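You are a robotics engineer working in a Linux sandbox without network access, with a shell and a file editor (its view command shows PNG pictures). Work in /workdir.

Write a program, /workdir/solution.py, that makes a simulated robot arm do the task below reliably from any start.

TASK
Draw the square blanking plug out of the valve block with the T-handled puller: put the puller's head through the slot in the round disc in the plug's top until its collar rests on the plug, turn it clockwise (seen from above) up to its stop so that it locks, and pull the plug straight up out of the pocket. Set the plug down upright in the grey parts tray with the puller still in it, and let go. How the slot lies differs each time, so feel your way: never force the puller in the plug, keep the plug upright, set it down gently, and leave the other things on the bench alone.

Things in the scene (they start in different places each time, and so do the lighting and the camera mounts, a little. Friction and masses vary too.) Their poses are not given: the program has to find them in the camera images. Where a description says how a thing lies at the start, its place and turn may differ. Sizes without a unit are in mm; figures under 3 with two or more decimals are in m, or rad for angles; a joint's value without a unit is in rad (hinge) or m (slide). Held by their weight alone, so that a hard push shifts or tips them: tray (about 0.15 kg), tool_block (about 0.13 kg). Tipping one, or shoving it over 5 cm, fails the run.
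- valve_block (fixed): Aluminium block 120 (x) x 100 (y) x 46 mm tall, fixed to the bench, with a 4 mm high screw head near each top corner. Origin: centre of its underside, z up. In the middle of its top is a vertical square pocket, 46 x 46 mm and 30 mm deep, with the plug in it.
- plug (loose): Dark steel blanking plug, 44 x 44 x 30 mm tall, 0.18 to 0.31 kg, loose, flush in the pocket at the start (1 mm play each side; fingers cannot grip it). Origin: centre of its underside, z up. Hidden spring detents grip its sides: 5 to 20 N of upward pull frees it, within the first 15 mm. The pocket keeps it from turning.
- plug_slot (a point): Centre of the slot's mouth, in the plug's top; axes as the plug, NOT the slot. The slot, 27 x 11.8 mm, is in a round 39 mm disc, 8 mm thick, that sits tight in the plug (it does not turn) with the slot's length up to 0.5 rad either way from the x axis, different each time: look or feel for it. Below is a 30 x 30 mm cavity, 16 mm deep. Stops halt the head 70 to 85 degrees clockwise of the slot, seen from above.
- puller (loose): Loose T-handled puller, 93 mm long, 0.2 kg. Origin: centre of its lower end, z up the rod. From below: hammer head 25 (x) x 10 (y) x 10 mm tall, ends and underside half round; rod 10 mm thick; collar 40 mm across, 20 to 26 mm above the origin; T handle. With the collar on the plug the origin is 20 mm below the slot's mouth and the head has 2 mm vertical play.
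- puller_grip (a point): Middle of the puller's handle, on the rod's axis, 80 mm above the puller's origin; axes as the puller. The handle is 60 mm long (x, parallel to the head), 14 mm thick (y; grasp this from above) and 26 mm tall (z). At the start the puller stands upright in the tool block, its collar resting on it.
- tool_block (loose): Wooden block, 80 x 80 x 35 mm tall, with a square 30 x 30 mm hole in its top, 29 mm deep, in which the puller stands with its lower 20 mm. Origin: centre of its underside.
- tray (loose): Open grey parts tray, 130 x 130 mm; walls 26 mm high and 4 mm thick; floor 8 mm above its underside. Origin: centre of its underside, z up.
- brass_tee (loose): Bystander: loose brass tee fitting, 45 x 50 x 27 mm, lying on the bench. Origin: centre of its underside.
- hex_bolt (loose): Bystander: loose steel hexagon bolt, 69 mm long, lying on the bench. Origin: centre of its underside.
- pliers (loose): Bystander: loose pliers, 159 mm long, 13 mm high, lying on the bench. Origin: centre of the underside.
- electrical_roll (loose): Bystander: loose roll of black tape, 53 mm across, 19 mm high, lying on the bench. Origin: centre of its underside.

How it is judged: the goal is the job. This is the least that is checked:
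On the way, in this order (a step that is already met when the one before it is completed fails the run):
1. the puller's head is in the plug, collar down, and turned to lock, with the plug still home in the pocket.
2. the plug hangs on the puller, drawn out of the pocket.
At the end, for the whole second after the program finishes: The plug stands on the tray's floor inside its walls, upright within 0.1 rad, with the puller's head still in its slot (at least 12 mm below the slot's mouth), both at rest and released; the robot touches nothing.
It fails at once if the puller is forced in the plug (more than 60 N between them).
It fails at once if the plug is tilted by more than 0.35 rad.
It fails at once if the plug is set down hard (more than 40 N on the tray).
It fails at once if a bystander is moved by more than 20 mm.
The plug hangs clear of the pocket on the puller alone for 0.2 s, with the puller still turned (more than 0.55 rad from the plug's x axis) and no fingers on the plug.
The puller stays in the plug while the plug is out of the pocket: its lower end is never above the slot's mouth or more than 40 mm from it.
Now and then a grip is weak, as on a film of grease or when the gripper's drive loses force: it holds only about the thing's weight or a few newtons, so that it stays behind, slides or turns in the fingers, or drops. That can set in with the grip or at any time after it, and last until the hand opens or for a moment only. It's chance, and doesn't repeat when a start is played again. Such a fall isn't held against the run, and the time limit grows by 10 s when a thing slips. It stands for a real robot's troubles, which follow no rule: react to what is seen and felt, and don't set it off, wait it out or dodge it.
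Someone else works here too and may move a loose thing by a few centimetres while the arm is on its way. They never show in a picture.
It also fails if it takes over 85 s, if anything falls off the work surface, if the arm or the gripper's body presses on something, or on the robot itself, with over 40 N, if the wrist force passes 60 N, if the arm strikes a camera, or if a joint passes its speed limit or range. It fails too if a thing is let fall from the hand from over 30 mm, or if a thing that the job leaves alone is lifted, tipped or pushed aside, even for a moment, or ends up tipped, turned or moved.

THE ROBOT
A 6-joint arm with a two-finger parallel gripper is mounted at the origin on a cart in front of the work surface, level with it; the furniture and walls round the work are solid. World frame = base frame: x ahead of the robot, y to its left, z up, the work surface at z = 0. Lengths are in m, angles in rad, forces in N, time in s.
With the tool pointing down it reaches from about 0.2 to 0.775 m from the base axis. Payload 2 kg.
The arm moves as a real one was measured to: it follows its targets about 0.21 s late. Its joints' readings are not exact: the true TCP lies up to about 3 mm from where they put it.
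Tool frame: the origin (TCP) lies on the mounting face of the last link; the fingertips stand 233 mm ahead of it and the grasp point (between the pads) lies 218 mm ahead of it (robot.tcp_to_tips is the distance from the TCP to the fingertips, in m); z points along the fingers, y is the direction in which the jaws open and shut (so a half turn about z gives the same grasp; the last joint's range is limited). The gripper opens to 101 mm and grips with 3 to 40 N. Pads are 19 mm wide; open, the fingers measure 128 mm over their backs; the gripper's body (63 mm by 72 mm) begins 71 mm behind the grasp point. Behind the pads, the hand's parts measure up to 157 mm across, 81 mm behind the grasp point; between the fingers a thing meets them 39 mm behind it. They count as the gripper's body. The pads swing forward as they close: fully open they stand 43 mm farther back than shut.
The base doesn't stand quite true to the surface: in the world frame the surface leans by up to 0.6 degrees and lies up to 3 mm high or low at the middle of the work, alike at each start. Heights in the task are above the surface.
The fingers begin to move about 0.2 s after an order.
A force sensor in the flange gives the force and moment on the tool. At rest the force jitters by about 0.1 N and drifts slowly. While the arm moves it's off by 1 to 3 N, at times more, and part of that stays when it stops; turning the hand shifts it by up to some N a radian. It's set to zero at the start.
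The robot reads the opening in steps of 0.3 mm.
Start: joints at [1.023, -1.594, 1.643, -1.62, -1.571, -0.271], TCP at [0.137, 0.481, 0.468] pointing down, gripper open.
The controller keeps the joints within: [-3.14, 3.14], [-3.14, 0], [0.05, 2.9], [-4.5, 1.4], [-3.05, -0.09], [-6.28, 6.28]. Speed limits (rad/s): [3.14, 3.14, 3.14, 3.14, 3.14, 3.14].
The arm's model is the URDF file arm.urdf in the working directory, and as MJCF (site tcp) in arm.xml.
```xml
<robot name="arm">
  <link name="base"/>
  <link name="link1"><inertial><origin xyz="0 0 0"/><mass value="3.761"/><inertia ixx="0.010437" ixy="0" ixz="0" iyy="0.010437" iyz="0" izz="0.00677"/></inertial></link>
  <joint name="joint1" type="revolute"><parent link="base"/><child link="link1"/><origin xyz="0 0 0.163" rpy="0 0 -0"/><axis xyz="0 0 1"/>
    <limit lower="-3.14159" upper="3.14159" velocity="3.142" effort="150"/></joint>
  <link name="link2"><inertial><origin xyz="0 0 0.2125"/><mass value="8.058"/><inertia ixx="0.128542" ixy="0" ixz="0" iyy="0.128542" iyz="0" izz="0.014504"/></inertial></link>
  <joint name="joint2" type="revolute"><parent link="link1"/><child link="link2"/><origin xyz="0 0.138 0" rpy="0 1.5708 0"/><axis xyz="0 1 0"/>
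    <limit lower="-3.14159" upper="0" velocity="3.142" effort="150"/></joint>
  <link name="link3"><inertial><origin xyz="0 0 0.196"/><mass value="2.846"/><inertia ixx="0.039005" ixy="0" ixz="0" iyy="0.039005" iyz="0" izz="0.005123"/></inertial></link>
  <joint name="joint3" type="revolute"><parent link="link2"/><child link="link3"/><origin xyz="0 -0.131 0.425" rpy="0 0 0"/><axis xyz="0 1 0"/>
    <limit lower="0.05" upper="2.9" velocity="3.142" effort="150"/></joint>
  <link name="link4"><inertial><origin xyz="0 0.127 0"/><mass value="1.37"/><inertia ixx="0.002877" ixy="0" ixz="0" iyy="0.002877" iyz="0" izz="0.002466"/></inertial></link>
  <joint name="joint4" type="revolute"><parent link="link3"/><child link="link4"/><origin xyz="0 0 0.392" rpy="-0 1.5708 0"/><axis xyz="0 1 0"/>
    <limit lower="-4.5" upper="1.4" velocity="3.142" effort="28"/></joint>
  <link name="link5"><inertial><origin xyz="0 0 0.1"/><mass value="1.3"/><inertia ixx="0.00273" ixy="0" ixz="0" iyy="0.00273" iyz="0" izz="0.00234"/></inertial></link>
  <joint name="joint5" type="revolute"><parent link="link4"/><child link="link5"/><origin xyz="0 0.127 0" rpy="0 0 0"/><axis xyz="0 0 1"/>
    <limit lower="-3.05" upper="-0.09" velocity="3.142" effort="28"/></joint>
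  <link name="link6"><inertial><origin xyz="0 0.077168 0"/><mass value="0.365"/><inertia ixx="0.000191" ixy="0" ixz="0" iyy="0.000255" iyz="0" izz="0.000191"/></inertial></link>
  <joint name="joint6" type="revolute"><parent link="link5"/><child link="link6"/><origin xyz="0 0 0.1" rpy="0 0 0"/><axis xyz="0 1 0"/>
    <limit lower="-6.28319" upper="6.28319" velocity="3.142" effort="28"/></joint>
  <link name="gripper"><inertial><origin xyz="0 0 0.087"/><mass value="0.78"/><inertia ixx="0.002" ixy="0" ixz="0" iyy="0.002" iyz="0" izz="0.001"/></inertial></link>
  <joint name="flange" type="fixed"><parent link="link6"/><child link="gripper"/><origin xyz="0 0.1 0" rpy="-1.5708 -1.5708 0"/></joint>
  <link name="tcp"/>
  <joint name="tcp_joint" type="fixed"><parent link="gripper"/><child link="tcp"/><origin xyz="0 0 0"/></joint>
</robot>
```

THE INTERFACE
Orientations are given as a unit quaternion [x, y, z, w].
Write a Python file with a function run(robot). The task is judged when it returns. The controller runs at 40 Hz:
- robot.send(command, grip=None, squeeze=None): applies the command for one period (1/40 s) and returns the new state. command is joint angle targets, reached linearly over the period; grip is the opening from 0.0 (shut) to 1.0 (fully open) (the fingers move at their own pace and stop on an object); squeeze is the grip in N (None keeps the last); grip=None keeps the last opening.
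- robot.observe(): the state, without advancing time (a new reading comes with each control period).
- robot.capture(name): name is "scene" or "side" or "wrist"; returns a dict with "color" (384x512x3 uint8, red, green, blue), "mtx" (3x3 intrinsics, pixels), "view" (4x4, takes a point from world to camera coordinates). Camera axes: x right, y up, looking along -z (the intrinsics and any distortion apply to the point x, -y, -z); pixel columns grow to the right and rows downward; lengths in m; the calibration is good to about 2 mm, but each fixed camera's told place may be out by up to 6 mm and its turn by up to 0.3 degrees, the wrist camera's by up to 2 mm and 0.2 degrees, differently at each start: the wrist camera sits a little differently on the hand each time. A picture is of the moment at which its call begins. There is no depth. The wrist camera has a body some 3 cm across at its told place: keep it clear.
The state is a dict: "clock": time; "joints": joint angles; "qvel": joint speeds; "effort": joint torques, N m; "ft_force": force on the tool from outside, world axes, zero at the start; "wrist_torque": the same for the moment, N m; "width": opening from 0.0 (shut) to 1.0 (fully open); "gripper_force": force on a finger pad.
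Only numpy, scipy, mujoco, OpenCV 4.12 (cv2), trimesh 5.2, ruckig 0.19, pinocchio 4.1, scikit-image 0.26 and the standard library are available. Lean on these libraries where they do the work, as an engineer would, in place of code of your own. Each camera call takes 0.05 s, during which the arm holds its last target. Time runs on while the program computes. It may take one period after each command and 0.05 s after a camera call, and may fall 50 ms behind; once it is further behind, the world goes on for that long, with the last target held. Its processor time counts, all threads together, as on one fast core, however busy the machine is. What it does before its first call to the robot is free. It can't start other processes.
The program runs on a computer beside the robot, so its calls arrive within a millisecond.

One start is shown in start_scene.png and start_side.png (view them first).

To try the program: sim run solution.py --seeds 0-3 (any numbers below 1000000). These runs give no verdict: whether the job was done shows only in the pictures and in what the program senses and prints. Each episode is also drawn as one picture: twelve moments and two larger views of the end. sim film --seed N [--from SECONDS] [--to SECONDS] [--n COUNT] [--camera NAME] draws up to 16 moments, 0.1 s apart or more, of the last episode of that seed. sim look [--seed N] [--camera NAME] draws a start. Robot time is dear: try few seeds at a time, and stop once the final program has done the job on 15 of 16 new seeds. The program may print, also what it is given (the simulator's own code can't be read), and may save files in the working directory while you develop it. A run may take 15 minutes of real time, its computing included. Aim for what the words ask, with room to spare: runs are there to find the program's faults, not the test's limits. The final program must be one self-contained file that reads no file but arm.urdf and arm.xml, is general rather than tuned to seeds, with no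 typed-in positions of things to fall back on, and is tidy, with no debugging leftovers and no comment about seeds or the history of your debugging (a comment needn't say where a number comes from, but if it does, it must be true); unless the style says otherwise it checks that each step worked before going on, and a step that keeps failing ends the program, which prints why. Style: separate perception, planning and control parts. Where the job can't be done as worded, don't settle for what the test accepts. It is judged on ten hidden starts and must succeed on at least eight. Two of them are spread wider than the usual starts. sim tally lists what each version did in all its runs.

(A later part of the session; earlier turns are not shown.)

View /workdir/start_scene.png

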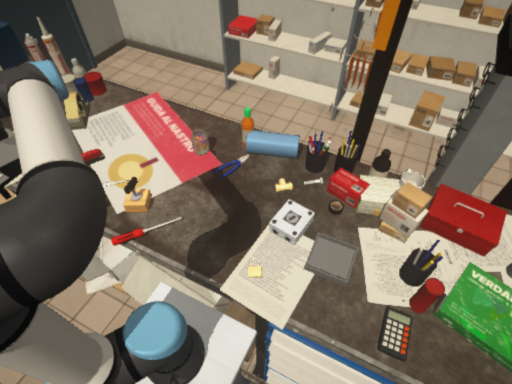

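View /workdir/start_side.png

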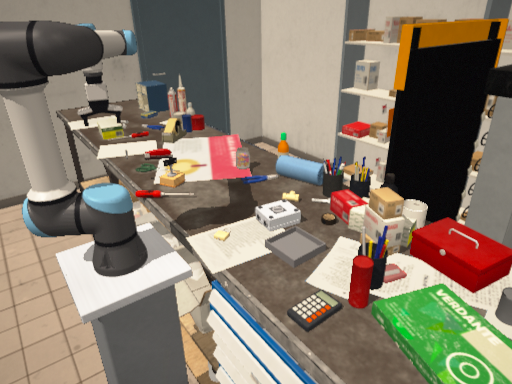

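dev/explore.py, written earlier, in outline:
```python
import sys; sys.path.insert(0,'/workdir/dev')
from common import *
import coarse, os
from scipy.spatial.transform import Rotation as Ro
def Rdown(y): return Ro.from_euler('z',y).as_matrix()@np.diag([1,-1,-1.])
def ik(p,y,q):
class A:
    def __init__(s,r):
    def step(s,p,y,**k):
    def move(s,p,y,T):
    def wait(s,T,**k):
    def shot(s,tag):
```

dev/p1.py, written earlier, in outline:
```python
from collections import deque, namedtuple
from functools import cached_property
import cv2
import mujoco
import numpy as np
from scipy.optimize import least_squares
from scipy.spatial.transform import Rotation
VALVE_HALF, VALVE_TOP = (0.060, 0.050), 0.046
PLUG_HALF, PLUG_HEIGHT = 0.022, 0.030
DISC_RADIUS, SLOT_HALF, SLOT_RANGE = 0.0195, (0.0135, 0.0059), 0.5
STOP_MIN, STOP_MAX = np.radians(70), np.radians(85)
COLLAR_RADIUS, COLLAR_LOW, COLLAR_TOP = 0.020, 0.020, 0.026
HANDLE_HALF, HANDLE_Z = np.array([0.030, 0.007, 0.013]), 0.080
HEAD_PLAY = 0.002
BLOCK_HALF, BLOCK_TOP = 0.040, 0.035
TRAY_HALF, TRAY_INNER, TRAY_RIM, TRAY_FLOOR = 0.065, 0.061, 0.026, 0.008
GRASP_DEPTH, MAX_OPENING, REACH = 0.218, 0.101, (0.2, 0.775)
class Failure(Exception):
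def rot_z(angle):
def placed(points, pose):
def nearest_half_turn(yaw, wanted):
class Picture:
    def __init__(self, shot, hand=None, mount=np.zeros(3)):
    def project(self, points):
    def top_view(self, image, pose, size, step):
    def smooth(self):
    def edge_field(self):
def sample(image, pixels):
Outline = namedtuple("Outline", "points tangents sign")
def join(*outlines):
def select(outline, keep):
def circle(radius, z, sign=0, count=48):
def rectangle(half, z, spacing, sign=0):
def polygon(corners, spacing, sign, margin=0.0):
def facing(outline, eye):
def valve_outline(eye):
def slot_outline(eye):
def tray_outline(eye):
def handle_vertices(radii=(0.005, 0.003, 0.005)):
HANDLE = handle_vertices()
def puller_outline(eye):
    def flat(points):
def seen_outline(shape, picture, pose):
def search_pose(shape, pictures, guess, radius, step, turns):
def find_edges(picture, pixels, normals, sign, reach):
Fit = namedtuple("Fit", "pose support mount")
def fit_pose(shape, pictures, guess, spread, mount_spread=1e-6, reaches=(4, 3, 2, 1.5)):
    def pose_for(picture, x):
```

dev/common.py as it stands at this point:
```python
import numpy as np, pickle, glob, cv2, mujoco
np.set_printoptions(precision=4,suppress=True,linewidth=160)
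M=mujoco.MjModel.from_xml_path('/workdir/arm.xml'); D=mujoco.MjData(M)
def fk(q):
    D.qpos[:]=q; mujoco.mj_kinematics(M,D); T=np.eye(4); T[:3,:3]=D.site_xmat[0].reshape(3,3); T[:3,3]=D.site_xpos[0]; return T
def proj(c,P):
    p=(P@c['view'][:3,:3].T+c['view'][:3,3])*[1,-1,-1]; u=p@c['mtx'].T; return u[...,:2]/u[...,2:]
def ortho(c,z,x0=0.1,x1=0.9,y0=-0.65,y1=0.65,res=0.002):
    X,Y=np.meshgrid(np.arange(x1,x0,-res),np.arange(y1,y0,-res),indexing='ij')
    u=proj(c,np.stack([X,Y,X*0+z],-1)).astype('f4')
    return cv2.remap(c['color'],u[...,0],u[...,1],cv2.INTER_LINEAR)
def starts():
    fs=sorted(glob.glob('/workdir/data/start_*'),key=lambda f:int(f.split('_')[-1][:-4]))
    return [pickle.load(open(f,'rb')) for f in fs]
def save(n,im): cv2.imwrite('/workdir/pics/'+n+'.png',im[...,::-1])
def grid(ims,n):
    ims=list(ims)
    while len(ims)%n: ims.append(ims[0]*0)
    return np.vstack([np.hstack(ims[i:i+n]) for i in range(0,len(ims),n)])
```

```bash
cd /workdir/dev; cat > exp2.py <<'E'
import sys; sys.path.insert(0,'/workdir/dev')
from explore import *
from p1 import *
def run(r):
    sc=r.capture('scene'); f=coarse.find(sc); a=A(r); marks=[]
    v,t,b=(f[k][0,1:] for k in ('valve','tray','block')); pi=np.pi
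    def pic(tag,m=np.zeros(3)):
        a.shot(tag); c=a.shots[-1]; return Picture(c,fk(c['state']['joints'])[:3,:3],m)
    def mark(n): marks.append((n,len(a.log)))
    def W(n=8): return np.mean([np.r_[l[3]['ft_force'],l[3]['wrist_torque']] for l in a.log[-n:]],0)
    try:
        a.move([*v[:2],.2],pi/2,2.2); a.move([*v[:2],.15],pi/2,.6); a.wait(.4); P=[pic('v')]
        a.move([*v[:2],.15],pi,1.5); a.wait(.4); P.append(pic('v'))
        g,s=search_pose(valve_outline,P[1:],np.r_[v[:2],.046,v[2]],.012,.001,np.arange(-.16,.17,.02))
        F=fit_pose(valve_outline,P,g,[.005,.005,.005,.05],.003,(7,5,3,2,1.5)); m=F.mount
        P=[Picture(c,fk(c['state']['joints'])[:3,:3],m) for c in a.shots]
        g,s=search_pose(slot_outline,P,F.pose,0,1,np.arange(-.6,.6,.02)); sl=fit_pose(slot_outline,P,g,[1e-4,1e-4,1e-6,.05],reaches=(2,1.5)).pose
        a.move([*b[:2],.17],pi,1.6); a.wait(.4); p=pic('b',m)
        g,s=search_pose(puller_outline,[p],np.r_[b[:2],sl[2]-.031,0],.04,.0015,np.arange(-1.57,1.57,.08)); pu=fit_pose(puller_outline,[p],g,[.005,.005,.001,.1]).pose
        print(F,sl,pu,s)
        y=nearest_half_turn(pu[3],pi)
        a.wait(.05,grip=.45); a.move([*pu[:2],.15],y,.8); a.move(pu[:3]+[0,0,.08],y,1); a.wait(.3); pic('pre',m)
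        mark('grip'); a.wait(1.2,grip=0,squeeze=40); pic('held')
        mark('lift'); a.move(a.p+[0,0,.06],y,1); a.wait(.4); pic('held')
        y=nearest_half_turn(sl[3],pi); a.move(sl[:3]+[0,0,.11],y,1.6); a.move(sl[:3]+[0,0,.084],y,.7); a.wait(.6); pic('hover')
        mark('insert'); w0=W()
        while W(1)[2]-w0[2]<8 and a.p[2]>sl[2]+.055: a.step(a.p-[0,0,.003/40*(2 if a.p[2]>sl[2]+.064 else 1)],y)
        a.wait(.6); mark('back'); a.move(a.p+[0,0,.0015],y,.5); a.wait(.4); pic('in')
        mark('turn'); y0=y
        while W(1)[5]-w0[5]<.2 and y0-a.y<1.6: a.step(a.p,a.y-(.6 if y0-a.y<1.1 else .1)/40)
        a.wait(.6); print('turned',y0-a.y); mark('unturn'); a.move(a.p,a.y+.06,.5); a.wait(.4); pic('turned')
        mark('pull'); z0=a.p[2]
        while a.p[2]<z0+.045 and abs(W(1)-w0)[:3].max()<40: a.step(a.p+[0,0,(.005 if a.p[2]<z0+.008 else .015)/40],a.y)
        a.wait(.5); pic('out'); mark('carry')
        a.move([*t[:2],a.p[2]],a.y,2); a.wait(.5); pic('tray')
        a.move([*t[:2],.108],a.y,1); a.wait(.5); mark('down'); w0=W()
        while W(1)[2]-w0[2]<10 and a.p[2]>.085: a.step(a.p-[0,0,.003/40],a.y)
        a.wait(.6); mark('open'); a.wait(1,grip=.45); a.move(a.p+[0,0,.06],a.y,1); a.wait(.4); pic('end')
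    finally:
        pickle.dump(dict(scene=sc,f=f,log=a.log,shots=a.shots,marks=marks,sl=sl,m=m),open('/workdir/data/c_%d.pkl'%os.getpid(),'wb'))
E
cd ..; sim run dev/exp2.py --seeds 0; cd dev; python3 -c "
from common import *
e=pickle.load(open(sorted(glob.glob('../data/c_*'))[-1],'rb'))
save('o',grid([c['color'] for c in e['shots'][3:]],3))
L=e['log']; mk={i:n for n,i in e['marks']}
for i in range(min(mk),len(L)):
    p,y,q,s=L[i]
    if i in mk: print(mk[i])
    T=fk(s['joints'])
    if i%5==0: print('%.2f z%.2f m%.2f y%.3f %.3f'%(s['clock'],p[2]*1e3,T[2,3]*1e3-218,y,np.arctan2(T[1,0],T[0,0])%(2*np.pi)),s['ft_force'].round(1),s['wrist_torque'].round(2),round(s['width']*101,1),round(s['gripper_force'],1))
"
```

View /workdir/pics/o.png

```text
seed 0: ran (45.79 s, 0.77 s of it while the program computed)
  peaks (forces smoothed over 0.04 s; joint_speed as a share of its limit): {'wrist_N': 14.08, 'joint_speed': 0.59}
  printed:
    Fit(pose=array([ 0.4797, -0.026 ,  0.0436, -0.2281]), support=np.float64(0.9779411764705882), mount=array([-0.0001,  0.0001,  0.    ])) [ 0.4797 -0.0261  0.0436 -0.0787] [ 0.4165  0.2845  0.0136 -0.428 ] 0.8088227041158461
    turned 1.495
seed 0 drawn, picture: /workdir/pics/film_24_0.png
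1 run
grip
10.24 z93.65 m93.81 y2.714 2.714 [-8.3 -4.7  0.3] [-0.15  0.29 -0.02] 45.5 0.0
10.37 z93.65 m93.70 y2.714 2.714 [-8.7 -4.7  0.3] [-0.16  0.29 -0.03] 45.5 0.0
10.49 z93.65 m93.66 y2.714 2.714 [-8.5 -4.9 -0.2] [-0.17  0.28 -0.03] 37.2 0.0
10.62 z93.65 m93.65 y2.714 2.714 [-8.4 -4.6  0.2] [-0.16  0.29 -0.03] 21.4 0.0
10.74 z93.65 m94.04 y2.714 2.714 [-8.9 -4.5  5.7] [-0.1   0.48 -0.03] 13.0 42.9
10.87 z93.65 m94.04 y2.714 2.714 [-8.8 -4.2  5.5] [-0.11  0.49 -0.03] 13.0 42.9
10.99 z93.65 m94.05 y2.714 2.714 [-9.2 -4.   5.4] [-0.11  0.49 -0.03] 13.0 42.9
11.12 z93.65 m94.04 y2.714 2.714 [-9.2 -4.4  5.5] [-0.11  0.49 -0.03] 13.0 42.9
11.24 z93.65 m94.05 y2.714 2.714 [-8.9 -4.3  5.2] [-0.11  0.49 -0.03] 13.0 42.9
11.37 z93.65 m94.03 y2.714 2.714 [-9.3 -4.3  5.6] [-0.1   0.48 -0.03] 13.0 42.9
lift
11.54 z93.87 m94.05 y2.714 2.714 [-9.  -4.3  5.3] [-0.11  0.48 -0.03] 13.0 42.9
11.67 z97.12 m94.12 y2.714 2.714 [-8.2 -4.6 -0.3] [-0.08  0.17 -0.05] 13.0 42.3
11.79 z105.51 m95.80 y2.714 2.714 [-8.  -4.7 -3.1] [-0.15  0.29 -0.04] 13.0 42.5
11.92 z118.06 m101.66 y2.714 2.714 [-7.6 -4.7 -2.5] [-0.15  0.28 -0.03] 13.0 42.5
12.04 z131.96 m111.63 y2.714 2.714 [-8.7 -4.7 -2.8] [-0.16  0.29 -0.04] 13.0 42.5
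12.17 z143.86 m124.06 y2.714 2.714 [-8.7 -4.8 -3.2] [-0.15  0.3  -0.03] 13.0 42.5
12.29 z151.21 m136.25 y2.714 2.714 [-8.6 -4.3 -2.3] [-0.15  0.3  -0.04] 13.0 42.5
12.42 z153.58 m145.56 y2.714 2.714 [-9.2 -4.4 -2.6] [-0.15  0.31 -0.03] 13.0 42.5
12.54 z153.65 m150.64 y2.714 2.714 [-8.2 -4.5 -2.1] [-0.15  0.28 -0.03] 13.0 42.5
12.67 z153.65 m152.59 y2.714 2.714 [-8.7 -4.8 -2.4] [-0.15  0.28 -0.04] 13.0 42.5
12.79 z153.65 m153.19 y2.714 2.714 [-8.1 -4.1 -2.4] [-0.16  0.29 -0.04] 13.0 42.5
12.97 z153.65 m153.43 y2.714 2.714 [-8.2 -4.8 -2.1] [-0.15  0.29 -0.02] 13.0 42.5
13.09 z153.64 m153.46 y2.717 2.714 [-8.2 -4.1 -2.3] [-0.11  0.29 -0.03] 13.0 42.5
13.22 z153.64 m153.47 y2.731 2.717 [-8.6 -4.2 -2.2] [-0.07  0.3  -0.04] 13.0 42.5
13.34 z153.64 m153.43 y2.756 2.726 [-8.9 -3.6 -2. ] [ 0.    0.35 -0.04] 13.0 42.5
13.47 z153.64 m153.49 y2.792 2.745 [-9.4 -3.6 -2. ] [-0.    0.35 -0.03] 13.0 42.5
13.59 z153.64 m153.55 y2.838 2.775 [-8.5 -4.1 -2.8] [-0.02  0.33 -0.04] 13.0 42.5
13.72 z153.63 m153.58 y2.888 2.815 [-9.2 -3.9 -2.6] [-0.06  0.31 -0.04] 13.0 42.5
13.84 z153.63 m153.58 y2.939 2.861 [-9.5 -5.8 -1.8] [-0.15  0.31 -0.05] 13.0 42.5
13.97 z153.63 m153.58 y2.984 2.909 [-9.7 -6.1 -1. ] [-0.22  0.3  -0.05] 13.0 42.5
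14.09 z153.63 m153.52 y3.021 2.956 [-9.8 -6.4 -1.4] [-0.27  0.3  -0.04] 13.0 42.5
14.22 z153.62 m153.46 y3.046 2.996 [-8.6 -7.5 -2.2] [-0.35  0.29 -0.06] 13.0 42.5
14.34 z153.62 m153.46 y3.059 3.027 [-8.8 -7.6 -2.1] [-0.38  0.27 -0.05] 13.0 42.5
14.47 z153.62 m153.49 y3.063 3.047 [-8.5 -7.7 -1.7] [-0.36  0.28 -0.06] 13.0 42.5
14.59 z153.35 m153.44 y3.063 3.057 [-8.7 -7.3 -2.8] [-0.33  0.29 -0.06] 13.0 42.5
14.72 z149.86 m153.18 y3.063 3.061 [-8.9 -7.2 -2.1] [-0.24  0.31 -0.05] 13.0 42.5
14.84 z142.36 m151.00 y3.063 3.062 [-9.1 -7.2 -2. ] [-0.25  0.31 -0.06] 13.0 42.5
14.97 z134.03 m145.63 y3.063 3.063 [-9.2 -7.2 -1.5] [-0.24  0.32 -0.06] 13.0 42.5
15.09 z128.74 m138.41 y3.063 3.063 [-9.4 -6.8 -1.6] [-0.23  0.32 -0.06] 13.0 42.5
15.22 z127.62 m132.30 y3.063 3.063 [-8.7 -7.3 -2.3] [-0.25  0.31 -0.06] 13.0 42.5
15.34 z127.62 m129.10 y3.063 3.063 [-9.1 -7.3 -2.5] [-0.24  0.31 -0.04] 13.0 42.5
15.47 z127.62 m127.99 y3.063 3.063 [-9.  -7.4 -2.4] [-0.24  0.32 -0.06] 13.0 42.5
15.59 z127.62 m127.62 y3.063 3.063 [-9.2 -7.6 -2. ] [-0.24  0.31 -0.06] 13.0 42.5
15.72 z127.62 m127.52 y3.063 3.063 [-8.6 -7.3 -2.2] [-0.25  0.3  -0.06] 13.0 42.5
insert
15.89 z127.47 m127.47 y3.063 3.063 [-8.7 -7.4 -2.2] [-0.22  0.32 -0.06] 13.0 42.5
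16.02 z126.72 m127.36 y3.063 3.063 [-8.9 -7.2 -2.2] [-0.25  0.31 -0.06] 13.0 42.5
16.14 z125.97 m126.88 y3.063 3.063 [-8.7 -7.1 -2.1] [-0.23  0.31 -0.05] 13.0 42.5
16.27 z125.22 m126.22 y3.063 3.063 [-8.9 -7.6 -1.8] [-0.24  0.31 -0.07] 13.0 42.5
16.39 z124.47 m125.51 y3.063 3.063 [-9.3 -7.3 -1.8] [-0.24  0.31 -0.06] 13.0 42.5
16.52 z123.72 m124.77 y3.063 3.063 [-9.  -6.9 -1.8] [-0.23  0.31 -0.06] 13.0 42.5
16.64 z122.97 m124.02 y3.063 3.063 [-9.  -6.7 -2. ] [-0.23  0.32 -0.05] 13.0 42.5
16.77 z122.22 m123.27 y3.063 3.063 [-9.1 -7.2 -2.4] [-0.23  0.31 -0.06] 13.0 42.5
16.89 z121.47 m122.50 y3.063 3.063 [-8.5 -7.4 -2.2] [-0.24  0.3  -0.06] 13.0 42.5
17.02 z120.72 m121.76 y3.063 3.063 [-8.7 -7.2 -2.1] [-0.24  0.3  -0.05] 13.0 42.5
17.14 z119.97 m121.01 y3.063 3.063 [-8.7 -6.9 -1.7] [-0.23  0.32 -0.05] 13.0 42.5
17.27 z119.22 m120.26 y3.063 3.063 [-8.8 -7.2 -2.2] [-0.24  0.31 -0.06] 13.0 42.5
17.39 z118.47 m119.51 y3.063 3.063 [-8.5 -7.8 -1.9] [-0.25  0.31 -0.06] 13.0 42.5
17.52 z117.72 m118.76 y3.063 3.063 [-9.1 -7.8 -2.3] [-0.26  0.32 -0.05] 13.0 42.5
17.64 z116.97 m118.01 y3.063 3.063 [-9.  -7.7 -2.7] [-0.25  0.32 -0.06] 13.0 42.5
17.77 z116.22 m117.26 y3.063 3.063 [-9.6 -7.3 -2.5] [-0.23  0.33 -0.05] 13.0 42.5
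17.89 z115.47 m116.51 y3.063 3.063 [-9.1 -6.7 -2.3] [-0.23  0.31 -0.06] 13.0 42.5
18.02 z114.72 m115.76 y3.063 3.063 [-9.2 -7.1 -2.3] [-0.23  0.31 -0.06] 13.0 42.5
18.14 z113.97 m115.00 y3.063 3.063 [-8.8 -7.2 -1.6] [-0.24  0.3  -0.06] 13.0 42.5
18.27 z113.22 m114.26 y3.063 3.063 [-8.9 -7.1 -2.4] [-0.23  0.31 -0.06] 13.0 42.5
18.39 z112.47 m113.51 y3.063 3.063 [-8.8 -7.7 -1.9] [-0.25  0.3  -0.06] 13.0 42.5
18.52 z111.72 m112.76 y3.063 3.063 [-8.7 -7.6 -1.7] [-0.26  0.31 -0.05] 13.0 42.5
18.64 z110.97 m112.01 y3.063 3.063 [-9.2 -7.4 -1.7] [-0.25  0.3  -0.05] 13.0 42.5
18.77 z110.22 m111.26 y3.063 3.063 [-9.2 -7.2 -2.1] [-0.24  0.32 -0.06] 13.0 42.5
18.89 z109.47 m110.51 y3.063 3.063 [-8.5 -7.3 -1.9] [-0.24  0.3  -0.06] 13.0 42.5
19.02 z108.72 m109.77 y3.063 3.063 [-8.6 -7.8 -2.2] [-0.24  0.31 -0.07] 13.0 42.5
19.14 z107.97 m109.01 y3.063 3.063 [-8.9 -7.5 -2.2] [-0.24  0.29 -0.05] 13.0 42.5
19.27 z107.37 m108.26 y3.063 3.063 [-8.8 -7.1 -2.2] [-0.23  0.3  -0.05] 13.0 42.5
19.39 z107.00 m107.61 y3.063 3.063 [-9.  -7.  -2.2] [-0.23  0.32 -0.07] 13.0 42.5
19.52 z106.62 m107.11 y3.063 3.063 [-8.8 -7.1 -1.9] [-0.23  0.3  -0.05] 13.0 42.5
19.64 z106.25 m106.71 y3.063 3.063 [-8.7 -6.5 -1.8] [-0.23  0.31 -0.05] 13.0 42.5
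19.77 z105.87 m106.32 y3.063 3.063 [-8.5 -6.9 -1.8] [-0.23  0.3  -0.05] 13.0 42.5
19.89 z105.50 m105.94 y3.063 3.063 [-8.8 -6.9 -1.7] [-0.23  0.3  -0.05] 13.0 42.5
20.02 z105.12 m105.56 y3.063 3.063 [-8.7 -6.8 -1.9] [-0.23  0.3  -0.07] 13.0 42.5
20.14 z104.75 m105.32 y3.063 3.063 [-9.6 -7.   2. ] [-0.16  0.55 -0.05] 13.0 43.1
20.27 z104.37 m105.21 y3.063 3.063 [-10.   -6.6   5.9] [-0.06  0.79 -0.05] 13.0 43.8
20.39 z104.37 m105.12 y3.063 3.063 [-10.6  -6.9   9.8] [ 0.01  0.99 -0.05] 13.0 44.4
20.52 z104.37 m105.11 y3.063 3.063 [-10.7  -6.8  10.9] [ 0.05  1.04 -0.05] 13.0 44.6
20.64 z104.37 m105.09 y3.063 3.063 [-10.5  -7.1  11.2] [ 0.05  1.06 -0.05] 13.0 44.6
20.77 z104.37 m105.08 y3.063 3.063 [-10.7  -6.6  11.5] [ 0.04  1.07 -0.03] 13.0 44.7
back
20.89 z104.37 m105.08 y3.063 3.063 [-10.7  -6.9  11.4] [ 0.06  1.08 -0.06] 13.0 44.7
21.02 z104.62 m105.10 y3.063 3.063 [-10.9  -6.6  11.3] [ 0.05  1.05 -0.05] 13.0 44.6
21.14 z105.26 m105.15 y3.063 3.063 [-9.9 -6.9  8.2] [-0.05  0.73 -0.05] 13.0 44.0
21.27 z105.79 m105.28 y3.063 3.063 [-8.1 -6.8  1.9] [-0.15  0.15 -0.06] 13.0 43.0
21.39 z105.87 m105.42 y3.063 3.063 [-8.8 -7.1 -1.4] [-0.23  0.29 -0.05] 13.0 42.4
21.52 z105.87 m105.60 y3.063 3.063 [-8.7 -7.  -1.6] [-0.22  0.29 -0.05] 13.0 42.4
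21.64 z105.87 m105.68 y3.063 3.063 [-8.7 -6.7 -2.2] [-0.23  0.3  -0.06] 13.0 42.4
21.77 z105.87 m105.71 y3.063 3.063 [-8.3 -6.5 -2. ] [-0.22  0.3  -0.05] 13.0 42.4
turn
21.94 z105.87 m105.72 y2.988 3.056 [-8.7 -6.5 -1.8] [-0.21  0.31 -0.05] 13.0 42.4
22.07 z105.87 m105.72 y2.913 3.015 [-8.4 -6.9 -1.4] [-0.23  0.31 -0.06] 13.0 42.4
22.19 z105.87 m105.71 y2.838 2.952 [-8.5 -5.9 -2.5] [-0.2   0.3  -0.04] 13.0 42.4
22.32 z105.87 m105.72 y2.763 2.881 [-8.5 -5.3 -1.7] [-0.18  0.3  -0.05] 13.0 42.4
22.44 z105.87 m105.71 y2.688 2.807 [-8.6 -5.  -2.2] [-0.17  0.29 -0.03] 13.0 42.4
22.57 z105.87 m105.72 y2.613 2.732 [-8.4 -5.2 -1.8] [-0.16  0.3  -0.03] 13.0 42.4
22.69 z105.87 m105.71 y2.538 2.657 [-8.4 -4.4 -2. ] [-0.14  0.29 -0.04] 13.0 42.4
22.82 z105.87 m105.72 y2.463 2.583 [-7.8 -2.8 -2.3] [-0.1   0.29 -0.02] 13.0 42.4
22.94 z105.87 m105.71 y2.388 2.508 [-7.9 -3.  -1.8] [-0.1   0.27 -0.01] 13.0 42.5
23.07 z105.87 m105.71 y2.313 2.433 [-8.  -3.2 -1.6] [-0.11  0.26 -0.02] 13.0 42.5
23.19 z105.87 m105.71 y2.238 2.358 [-8.2 -2.1 -2.2] [-0.05  0.27 -0.02] 13.0 42.5
23.32 z105.87 m105.71 y2.163 2.283 [-6.5 -1.7 -2.1] [-0.05  0.22 -0.02] 13.0 42.5
23.44 z105.87 m105.71 y2.088 2.208 [-6.7 -1.  -2.1] [-0.06  0.22 -0.01] 13.0 42.5
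23.57 z105.87 m105.72 y2.013 2.133 [-5.4 -1.6 -2.4] [-0.05  0.2   0.  ] 13.0 42.5
23.69 z105.87 m105.72 y1.950 2.058 [-6.8 -1.5 -1.5] [-0.03  0.22  0.  ] 13.0 42.5
23.82 z105.87 m105.72 y1.938 1.993 [-4.8 -0.7 -2.4] [-0.02  0.17 -0.  ] 13.0 42.5
23.94 z105.87 m105.71 y1.925 1.957 [-4.3 -0.1 -2. ] [ 0.01  0.17 -0.01] 13.0 42.5
24.07 z105.87 m105.73 y1.913 1.937 [-4.8 -0.4 -2.7] [-0.02  0.14 -0.  ] 13.0 42.5
24.19 z105.87 m105.71 y1.900 1.922 [-4.5 -0.6 -2.2] [-0.01  0.15  0.  ] 13.0 42.5
24.32 z105.87 m105.72 y1.888 1.908 [-4.5 -0.6 -2.1] [-0.02  0.16  0.01] 13.0 42.5
24.44 z105.87 m105.73 y1.875 1.895 [-4.6 -0.9 -1.7] [-0.01  0.16 -0.  ] 13.0 42.5
24.57 z105.87 m105.71 y1.863 1.883 [-4.4  0.1 -1.9] [ 0.02  0.17 -0.01] 13.0 42.5
24.69 z105.87 m105.72 y1.850 1.870 [-4.8  0.1 -1.9] [0.02 0.17 0.01] 13.0 42.5
24.82 z105.87 m105.71 y1.838 1.858 [-4.9  0.  -2.1] [ 0.01  0.17 -0.  ] 13.0 42.5
24.94 z105.87 m105.72 y1.825 1.845 [-4.3  0.  -2.4] [0.02 0.16 0.01] 13.0 42.5
25.07 z105.87 m105.72 y1.813 1.833 [-3.9 -0.  -2.1] [0.   0.14 0.01] 13.0 42.5
25.19 z105.87 m105.72 y1.800 1.820 [-3.9 -0.  -2.5] [0.01 0.14 0.  ] 13.0 42.5
25.32 z105.87 m105.72 y1.788 1.808 [-4.  -0.  -2.1] [ 0.01  0.16 -0.  ] 13.0 42.5
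25.44 z105.87 m105.71 y1.775 1.795 [-3.7  0.1 -2.2] [0.01 0.13 0.  ] 13.0 42.5
25.57 z105.87 m105.73 y1.763 1.783 [-3.4 -0.5 -2.4] [0.   0.08 0.01] 13.0 42.5
25.69 z105.87 m105.74 y1.750 1.770 [-3.4 -0.1 -1.5] [ 0.01 -0.04  0.01] 13.0 42.5
25.82 z105.87 m105.76 y1.738 1.758 [-3.4 -0.1 -1.7] [ 0.01 -0.08  0.01] 13.0 42.6
25.94 z105.87 m105.77 y1.725 1.745 [-2.7 -0.2 -1.9] [-0.   -0.13  0.01] 13.0 42.6
26.07 z105.87 m105.78 y1.713 1.733 [-2.6 -0.1 -1.2] [ 0.   -0.17  0.01] 13.0 42.6
26.19 z105.87 m105.79 y1.700 1.720 [-2.8 -0.1 -2.2] [-0.02 -0.23  0.01] 13.0 42.6
26.32 z105.87 m105.79 y1.688 1.708 [-2.4 -0.4 -2.4] [-0.01 -0.27  0.01] 13.0 42.6
26.44 z105.87 m105.81 y1.675 1.695 [-2.1 -0.3 -2.1] [-0.01 -0.33  0.02] 13.0 42.6
26.57 z105.87 m105.82 y1.663 1.683 [-2.1 -0.3 -2.1] [-0.   -0.37  0.01] 13.0 42.5
26.69 z105.87 m105.82 y1.650 1.670 [-1.9  0.1 -2.3] [-0.   -0.39  0.03] 13.0 42.5
26.82 z105.87 m105.82 y1.638 1.658 [-1.8 -0.5 -1.9] [-0.06 -0.3   0.06] 13.0 42.5
26.94 z105.87 m105.81 y1.625 1.645 [-2.1 -0.  -2.1] [-0.15 -0.28  0.05] 13.0 42.5
27.07 z105.87 m105.81 y1.613 1.633 [-1.5 -0.4 -2.4] [-0.17 -0.28  0.06] 13.0 42.5
27.19 z105.87 m105.83 y1.600 1.620 [-1.3 -0.4 -2.3] [-0.22 -0.48  0.09] 13.0 42.5
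27.32 z105.87 m105.83 y1.588 1.608 [-0.4 -0.2 -3.2] [-0.23 -0.64  0.11] 13.0 42.4
27.44 z105.87 m105.84 y1.575 1.595 [ 0.   0.1 -2.9] [-0.13 -0.86  0.14] 13.0 42.3
27.57 z105.87 m105.85 y1.568 1.583 [ 0.2 -0.  -2.7] [-0.1  -0.88  0.18] 13.0 42.3
27.69 z105.87 m105.84 y1.568 1.574 [ 0.2  0.1 -3.4] [-0.1  -0.86  0.22] 13.0 42.3
27.82 z105.87 m105.85 y1.568 1.570 [ 0.1 -0.  -3. ] [-0.1  -0.85  0.25] 13.0 42.3
27.94 z105.87 m105.84 y1.568 1.569 [-0.1 -0.2 -3.2] [-0.07 -0.84  0.25] 13.0 42.3
28.07 z105.87 m105.84 y1.568 1.568 [-0.  -0.2 -3.2] [-0.08 -0.84  0.24] 13.0 42.3
unturn
28.19 z105.87 m105.83 y1.570 1.568 [-0.5 -0.  -2.8] [-0.08 -0.84  0.25] 13.0 42.3
28.32 z105.87 m105.84 y1.587 1.570 [-0.3  0.4 -3.2] [-0.08 -0.84  0.22] 13.0 42.3
28.44 z105.87 m105.85 y1.614 1.581 [-0.   0.  -3.1] [-0.04 -0.86  0.15] 13.0 42.2
28.57 z105.87 m105.84 y1.627 1.601 [ 0.1 -0.1 -2.8] [ 0.05 -0.81  0.08] 13.0 42.3
28.69 z105.87 m105.85 y1.628 1.617 [-0.2  0.9 -2.5] [ 0.2  -0.77  0.03] 13.0 42.3
28.82 z105.87 m105.84 y1.628 1.624 [-0.3  1.  -2.7] [ 0.25 -0.72  0.01] 13.0 42.3
28.94 z105.87 m105.85 y1.628 1.627 [-0.3  1.2 -2.1] [ 0.25 -0.7   0.01] 13.0 42.4
pull
29.12 z106.12 m105.85 y1.628 1.628 [-0.4  1.  -2.4] [ 0.25 -0.7   0.02] 13.0 42.3
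29.24 z106.75 m106.00 y1.628 1.628 [-0.5  0.7 -2.6] [ 0.17 -0.75  0.02] 13.0 42.3
29.37 z107.37 m106.44 y1.628 1.628 [-0.6  0.6 -2.4] [ 0.12 -0.68  0.02] 13.0 42.3
29.49 z108.00 m107.00 y1.628 1.628 [-0.6  0.8 -2.6] [ 0.1  -0.69  0.01] 13.0 42.3
29.62 z108.62 m107.49 y1.628 1.628 [-0.7  0.5 -5.5] [ 0.01 -0.83  0.04] 13.0 42.4
29.74 z109.25 m107.97 y1.628 1.628 [ 0.4  0.4 -7.3] [-0.06 -0.92  0.05] 12.7 42.5
29.87 z109.87 m108.50 y1.628 1.628 [ 0.1  0.  -8.9] [-0.15 -1.04  0.05] 12.7 42.5
29.99 z110.50 m109.00 y1.628 1.628 [  0.6   0.2 -11. ] [-0.2  -1.19  0.06] 12.7 42.6
30.12 z111.12 m109.51 y1.628 1.628 [  0.7  -0.3 -11.7] [-0.22 -1.19  0.06] 12.7 41.9
30.24 z111.75 m110.14 y1.628 1.628 [  0.3  -0.2 -10.7] [-0.17 -1.01  0.06] 12.7 42.0
30.37 z112.37 m110.81 y1.628 1.628 [-0.1 -0.1 -9.9] [-0.15 -0.87  0.08] 12.7 42.2
30.49 z113.00 m111.49 y1.628 1.628 [ 0.1  0.1 -8.5] [-0.14 -0.84  0.06] 12.7 42.4
30.62 z113.62 m112.21 y1.628 1.628 [-0.2 -0.  -7.2] [-0.11 -0.8   0.05] 12.7 42.7
30.74 z115.00 m112.88 y1.628 1.628 [-0.7  0.2 -7.1] [-0.13 -0.77  0.04] 12.7 42.7
30.87 z116.87 m113.95 y1.628 1.628 [-0.3 -0.3 -6.6] [-0.16 -0.77  0.06] 12.7 42.8
30.99 z118.75 m115.53 y1.628 1.628 [-0.4 -0.5 -6.9] [-0.18 -0.77  0.05] 12.7 42.8
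31.12 z120.62 m117.30 y1.628 1.628 [-0.5 -0.7 -7.8] [-0.19 -0.76  0.05] 12.7 42.7
31.24 z122.50 m119.13 y1.628 1.628 [-0.4 -0.  -7.5] [-0.16 -0.66  0.05] 12.7 42.8
31.37 z124.37 m121.11 y1.628 1.628 [-2.9 -0.1 -3.7] [-0.1   0.16  0.08] 12.7 43.6
31.49 z126.25 m123.05 y1.628 1.628 [-2.3 -0.3 -2.6] [-0.16 -0.11  0.06] 12.7 43.8
31.62 z128.12 m125.06 y1.628 1.628 [-1.5  0.2 -3.6] [ 0.13 -0.42  0.02] 12.7 43.5
31.74 z130.00 m126.75 y1.628 1.628 [-1.6  0.4 -4.3] [ 0.04 -0.34  0.02] 12.7 43.4
31.87 z131.87 m128.63 y1.628 1.628 [-1.4  0.2 -4.6] [ 0.04 -0.33  0.03] 12.7 43.4
31.99 z133.75 m130.50 y1.628 1.628 [-1.3  0.1 -4.5] [ 0.05 -0.29  0.02] 12.7 43.4
32.12 z135.62 m132.36 y1.628 1.628 [-1.9  0.4 -4.5] [ 0.02 -0.24  0.02] 12.7 43.4
32.24 z137.50 m134.24 y1.628 1.628 [-2.   0.4 -4.7] [ 0.02 -0.2   0.02] 12.7 43.4
32.37 z139.37 m136.11 y1.628 1.628 [-2.5  0.6 -4.1] [ 0.03 -0.16  0.02] 12.7 43.4
32.49 z141.25 m137.98 y1.628 1.628 [-2.3  0.5 -4.7] [-0.03 -0.08  0.01] 12.7 43.5
32.62 z143.12 m139.82 y1.628 1.628 [-2.7 -0.6 -4.2] [-0.    0.14  0.  ] 12.7 43.5
32.74 z145.00 m141.69 y1.628 1.628 [-2.4  0.7 -3.9] [0.01 0.06 0.01] 12.7 43.6
32.87 z146.87 m143.56 y1.628 1.628 [-2.9  0.1 -4. ] [0.02 0.16 0.01] 12.7 43.6
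32.99 z148.75 m145.44 y1.628 1.628 [-2.8  0.  -4.1] [0.03 0.09 0.01] 12.7 43.6
33.12 z150.62 m147.31 y1.628 1.628 [-2.5  0.7 -3.8] [0.02 0.11 0.01] 12.7 43.6
33.24 z151.00 m149.13 y1.628 1.628 [-2.2  0.2 -4.3] [0.02 0.1  0.01] 12.7 43.6
33.37 z151.00 m150.16 y1.628 1.628 [-2.3  0.1 -4. ] [ 0.02  0.08 -0.  ] 12.7 43.6
33.49 z151.00 m150.52 y1.628 1.628 [-2.4  0.5 -4.1] [ 0.03  0.09 -0.01] 12.7 43.6
33.62 z151.00 m150.64 y1.628 1.628 [-2.5  0.3 -4.5] [0.03 0.09 0.01] 12.7 43.6
carry
33.79 z151.00 m150.65 y1.628 1.628 [-2.6  0.3 -4.1] [ 0.01  0.1  -0.  ] 12.7 43.6
33.92 z151.00 m150.68 y1.628 1.628 [-2.7  0.  -4. ] [0.04 0.09 0.  ] 12.7 43.6
34.04 z151.00 m150.68 y1.628 1.628 [-2.1  0.4 -3.9] [ 0.07  0.08 -0.  ] 12.7 43.6
34.17 z151.00 m150.67 y1.628 1.628 [-2.7  0.6 -4.4] [0.1  0.07 0.01] 12.7 43.6
34.29 z151.00 m150.68 y1.628 1.628 [-2.4  0.8 -4.1] [ 0.12  0.07 -0.  ] 12.7 43.5
34.42 z151.00 m150.69 y1.628 1.628 [-3.   0.2 -3.7] [0.1  0.07 0.01] 12.7 43.5
34.54 z151.00 m150.69 y1.628 1.628 [-3.1  1.7 -3.5] [0.08 0.08 0.01] 12.7 43.6
34.67 z151.00 m150.70 y1.628 1.628 [-2.4  1.1 -3.1] [ 0.09  0.09 -0.01] 12.7 43.6
34.79 z151.00 m150.70 y1.628 1.628 [-2.   1.  -3.9] [0.04 0.09 0.  ] 12.7 43.6
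34.92 z151.00 m150.69 y1.628 1.628 [-2.7  1.  -4.4] [ 0.01  0.08 -0.  ] 12.7 43.6
35.04 z151.00 m150.69 y1.628 1.628 [-2.2  0.6 -4.2] [ 0.    0.1  -0.01] 12.7 43.6
35.17 z151.00 m150.69 y1.628 1.628 [-3.   0.1 -3.9] [-0.03  0.13  0.01] 12.7 43.6
35.29 z151.00 m150.68 y1.628 1.628 [-3.6  0.1 -3.6] [-0.04  0.12  0.  ] 12.7 43.6
35.42 z151.00 m150.68 y1.628 1.628 [-3.2 -0.6 -4.3] [-0.08  0.12 -0.  ] 12.7 43.6
35.54 z151.00 m150.67 y1.628 1.628 [-2.9 -0.4 -3.9] [-0.05  0.12  0.  ] 12.7 43.6
35.67 z151.00 m150.67 y1.628 1.628 [-2.5  0.  -3.9] [-0.04  0.11 -0.  ] 12.7 43.6
35.79 z151.00 m150.67 y1.628 1.628 [-3.   0.5 -3.8] [-0.01  0.12  0.01] 12.7 43.6
35.92 z151.00 m150.67 y1.628 1.628 [-3.3  0.2 -3.6] [0.01 0.11 0.  ] 12.7 43.6
36.04 z151.00 m150.68 y1.628 1.628 [-3.   0.2 -3.5] [0.02 0.11 0.01] 12.7 43.6
36.17 z151.00 m150.68 y1.628 1.628 [-2.6  0.1 -3.3] [0.03 0.1  0.01] 12.7 43.6
36.34 z150.63 m150.68 y1.628 1.628 [-2.7  0.3 -3.6] [ 0.03  0.11 -0.01] 12.7 43.6
36.47 z147.60 m150.38 y1.628 1.628 [-2.7  0.4 -3.4] [0.03 0.1  0.01] 12.7 43.6
36.59 z140.89 m148.43 y1.628 1.628 [-2.7  0.6 -3.1] [0.03 0.11 0.01] 12.7 43.6
36.72 z131.51 m143.57 y1.628 1.628 [-3.   0.1 -3.6] [0.01 0.11 0.01] 12.7 43.6
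36.84 z121.65 m135.94 y1.628 1.628 [-2.4 -0.1 -3.5] [0.02 0.1  0.02] 12.7 43.6
36.97 z113.66 m126.86 y1.628 1.628 [-2.7  0.2 -4. ] [0.01 0.11 0.01] 12.7 43.6
37.09 z109.14 m118.46 y1.628 1.628 [-2.4  0.1 -3.7] [ 0.02  0.1  -0.  ] 12.7 43.6
37.22 z108.01 m112.37 y1.628 1.628 [-2.5 -0.6 -3.8] [0.01 0.1  0.01] 12.7 43.6
37.34 z108.00 m109.30 y1.628 1.628 [-2.5 -0.1 -4. ] [0.01 0.09 0.01] 12.7 43.6
37.47 z108.00 m108.20 y1.628 1.628 [-2.3  0.3 -3.8] [ 0.01  0.09 -0.  ] 12.7 43.6
37.59 z108.00 m107.85 y1.628 1.628 [-2.2 -0.3 -3.6] [0.01 0.09 0.01] 12.7 43.6
37.72 z108.00 m107.74 y1.628 1.628 [-2.5 -0.2 -3.9] [-0.    0.09  0.  ] 12.7 43.6
down
37.84 z107.70 m107.70 y1.628 1.628 [-2.3 -0.2 -3.5] [-0.    0.09  0.01] 12.7 43.6
37.97 z107.32 m107.51 y1.628 1.628 [-2.8 -0.3 -3.9] [0.   0.1  0.01] 12.7 43.6
38.09 z106.95 m107.21 y1.628 1.628 [-2.5 -0.1 -3.8] [-0.    0.09  0.01] 12.7 43.6
38.22 z106.57 m106.86 y1.628 1.628 [-2.4 -0.7 -3.8] [-0.    0.09  0.01] 12.7 43.6
38.34 z106.20 m106.48 y1.628 1.628 [-2.1 -0.4 -3.7] [ 0.01  0.09 -0.  ] 12.7 43.6
38.47 z105.82 m106.11 y1.628 1.628 [-2.1 -0.2 -3.8] [0.   0.08 0.01] 12.7 43.6
38.59 z105.45 m105.73 y1.628 1.628 [-2.  -0.3 -3.8] [ 0.01  0.08 -0.  ] 12.7 43.6
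38.72 z105.07 m105.36 y1.628 1.628 [-2.4  0.4 -3.6] [0.01 0.08 0.  ] 12.7 43.6
38.84 z104.70 m105.00 y1.628 1.628 [-2.5 -0.1 -4. ] [0.01 0.08 0.01] 12.7 43.6
38.97 z104.32 m104.62 y1.628 1.628 [-2.2  0.4 -4.1] [0.01 0.09 0.  ] 12.7 43.6
39.09 z103.95 m104.24 y1.628 1.628 [-2.5  0.7 -3.9] [0.03 0.09 0.  ] 12.7 43.6
39.22 z103.57 m103.87 y1.628 1.628 [-2.9  0.7 -4. ] [ 0.04  0.09 -0.  ] 12.7 43.6
39.34 z103.20 m103.48 y1.628 1.628 [-2.4  0.5 -3.9] [0.03 0.09 0.  ] 12.7 43.6
39.47 z102.82 m103.12 y1.628 1.628 [-2.5  0.4 -3.9] [ 0.03  0.09 -0.01] 12.7 43.6
39.59 z102.45 m102.75 y1.628 1.628 [-2.4  0.5 -3.9] [0.04 0.1  0.  ] 12.7 43.6
39.72 z102.07 m102.37 y1.628 1.628 [-2.7  0.5 -3.7] [0.03 0.1  0.  ] 12.7 43.6
39.84 z101.70 m101.98 y1.628 1.628 [-2.6  0.8 -3.7] [ 0.03  0.1  -0.01] 12.7 43.6
39.97 z101.32 m101.62 y1.628 1.628 [-2.6  0.6 -3.9] [ 0.03  0.1  -0.  ] 12.7 43.6
40.09 z100.95 m101.24 y1.628 1.628 [-2.7  0.6 -4.3] [0.02 0.09 0.  ] 12.7 43.6
40.22 z100.57 m100.87 y1.628 1.628 [-2.7  0.7 -3.9] [0.02 0.09 0.  ] 12.7 43.6
40.34 z100.20 m100.49 y1.628 1.628 [-2.7  0.2 -3.9] [0.02 0.1  0.01] 12.7 43.6
40.47 z99.82 m100.13 y1.628 1.628 [-2.4  1.1 -3.2] [ 0.1  0.1 -0. ] 12.7 43.6
40.59 z99.45 m99.87 y1.628 1.628 [-2.6  0.7 -1.9] [ 0.03  0.12 -0.  ] 12.7 43.8
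40.72 z99.07 m99.51 y1.628 1.628 [-2.9  0.7 -1.7] [0.04 0.13 0.  ] 12.7 43.8
40.84 z98.70 m99.15 y1.628 1.628 [-3.2  0.9 -1.8] [0.04 0.13 0.  ] 12.7 43.8
40.97 z98.32 m98.77 y1.628 1.628 [-3.   0.7 -1.8] [ 0.03  0.15 -0.  ] 12.7 43.8
41.09 z97.95 m98.39 y1.628 1.628 [-3.2  0.1 -1.4] [ 0.03  0.14 -0.02] 12.7 43.8
41.22 z97.57 m98.07 y1.628 1.628 [-3.3  0.9  0.7] [0.17 0.3  0.  ] 12.7 44.3
41.34 z97.20 m97.95 y1.628 1.628 [-4.   2.   5.2] [ 0.41  0.63 -0.01] 12.7 45.1
41.47 z97.05 m97.84 y1.628 1.628 [-4.5  2.7 10.1] [ 0.67  0.94 -0.01] 12.7 45.9
41.59 z97.05 m97.80 y1.628 1.628 [-5.3  3.1 12.2] [ 0.81  1.12 -0.02] 12.7 46.2
41.72 z97.05 m97.79 y1.628 1.628 [-5.1  3.6 12.8] [ 0.87  1.2  -0.02] 12.7 46.4
41.84 z97.05 m97.79 y1.628 1.628 [-5.7  3.6 13.2] [ 0.9   1.22 -0.02] 12.7 46.4
41.97 z97.05 m97.79 y1.628 1.628 [-5.4  3.3 13.5] [ 0.9   1.22 -0.02] 12.7 46.4
open
42.09 z97.05 m97.79 y1.628 1.628 [-5.5  3.5 13.1] [ 0.89  1.23 -0.01] 12.7 46.4
42.22 z97.05 m97.66 y1.628 1.628 [-1.   1.9  4. ] [ 0.29 -0.37  0.  ] 14.9 4.0
42.34 z97.05 m97.12 y1.628 1.628 [-2.9 -0.   0.1] [0.03 0.11 0.  ] 30.7 0.0
42.47 z97.05 m97.05 y1.628 1.628 [-2.7  0.3  0.3] [0.01 0.09 0.  ] 45.2 0.0
42.59 z97.05 m97.04 y1.628 1.628 [-2.6  0.4  0.2] [ 0.03  0.09 -0.  ] 45.5 0.0
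42.72 z97.05 m97.05 y1.628 1.628 [-2.7  0.3  0. ] [0.01 0.1  0.  ] 45.5 0.0
42.84 z97.05 m97.05 y1.628 1.628 [-2.8  0.3  0.2] [ 0.01  0.09 -0.  ] 45.5 0.0
42.97 z97.05 m97.05 y1.628 1.628 [-2.6  0.3  0.1] [0.01 0.1  0.01] 45.5 0.0
43.09 z97.56 m97.05 y1.628 1.628 [-2.7 -0.1  0.2] [0.02 0.1  0.  ] 45.5 0.0
43.22 z101.79 m97.47 y1.628 1.628 [-2.7  0.1  0.1] [0.02 0.09 0.01] 45.5 0.0
43.34 z111.16 m100.18 y1.628 1.628 [-3.   0.3 -0.8] [0.03 0.08 0.  ] 45.5 0.0
43.47 z124.24 m106.94 y1.628 1.628 [-2.2  0.1 -0.9] [0.01 0.09 0.01] 45.5 0.0
43.59 z138.00 m117.57 y1.628 1.628 [-2.6  0.3 -1.1] [0.03 0.08 0.01] 45.5 0.0
43.72 z149.15 m130.17 y1.628 1.628 [-3.3 -0.1 -0.7] [ 0.03  0.1  -0.01] 45.5 0.0
43.84 z155.45 m141.97 y1.628 1.628 [-3.1  0.1  0. ] [0.02 0.09 0.  ] 45.5 0.0
43.97 z157.04 m150.46 y1.628 1.628 [-2.6  0.1  0.7] [0.01 0.07 0.01] 45.5 0.0
44.09 z157.05 m154.78 y1.628 1.628 [-2.6  0.2 -0.7] [0.01 0.09 0.01] 45.5 0.0
44.22 z157.05 m156.34 y1.628 1.628 [-2.4  0.3 -0.8] [0.02 0.08 0.  ] 45.5 0.0
44.34 z157.05 m156.84 y1.628 1.628 [-3.   0.3 -0.8] [ 0.01  0.09 -0.  ] 45.5 0.0
```

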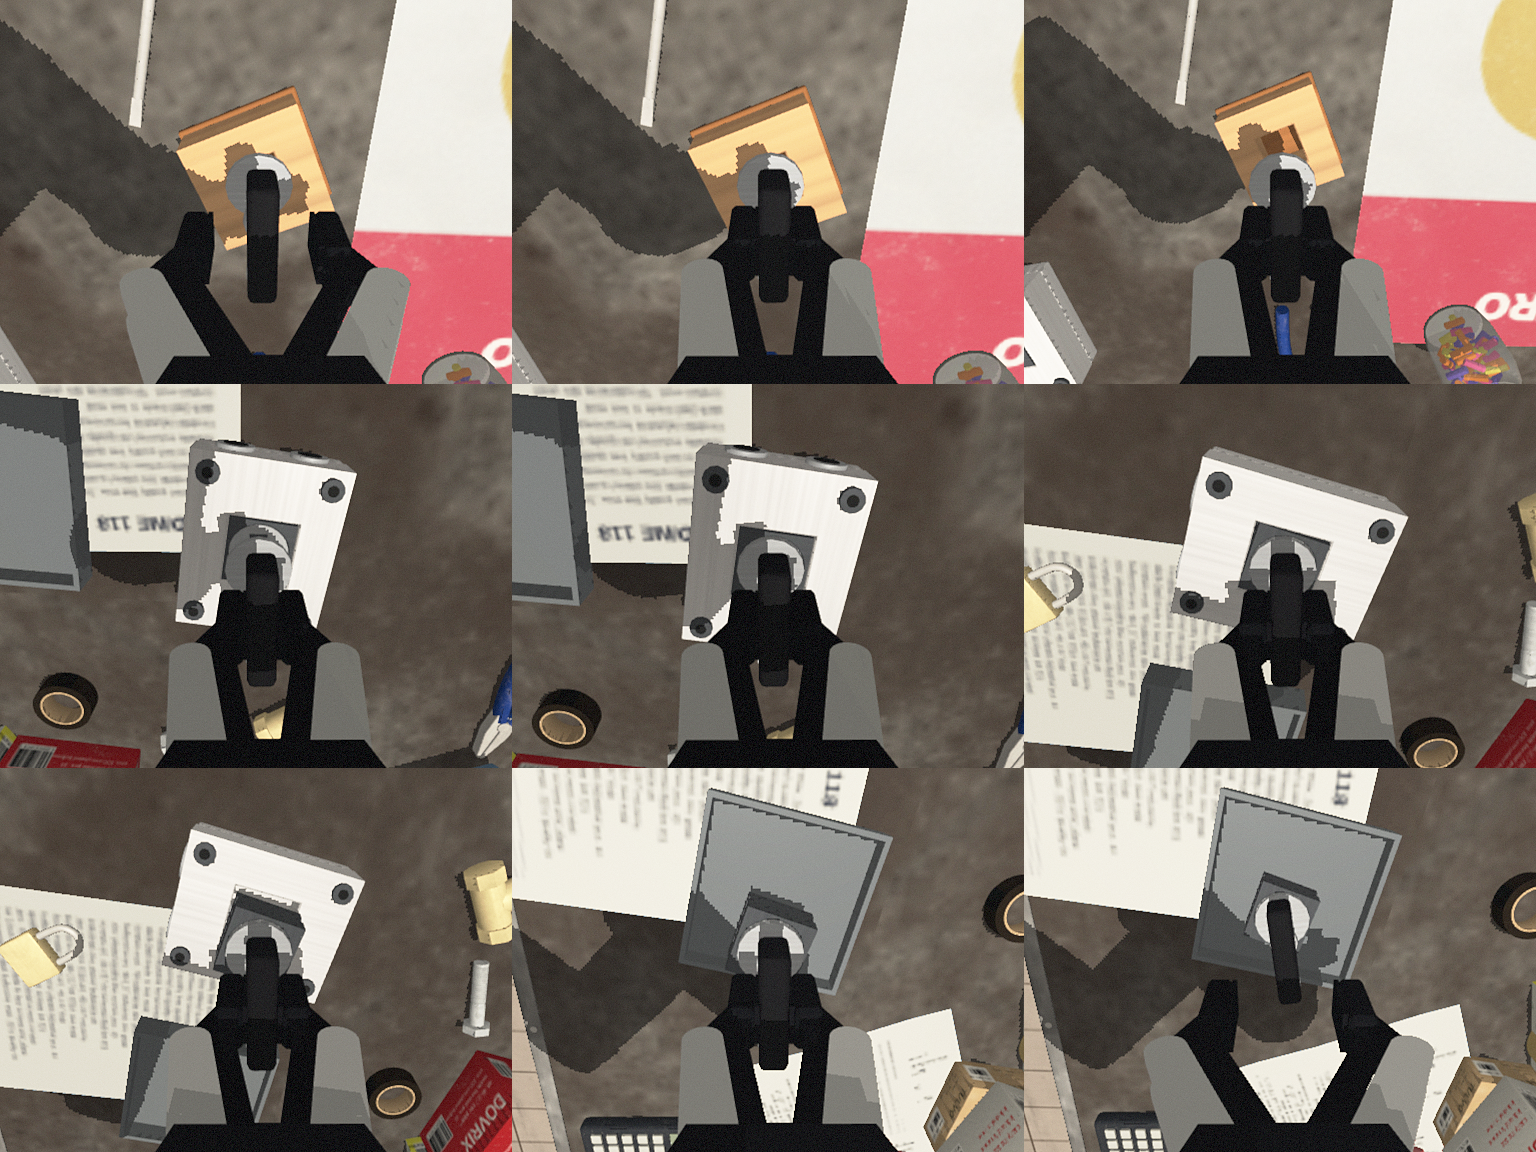

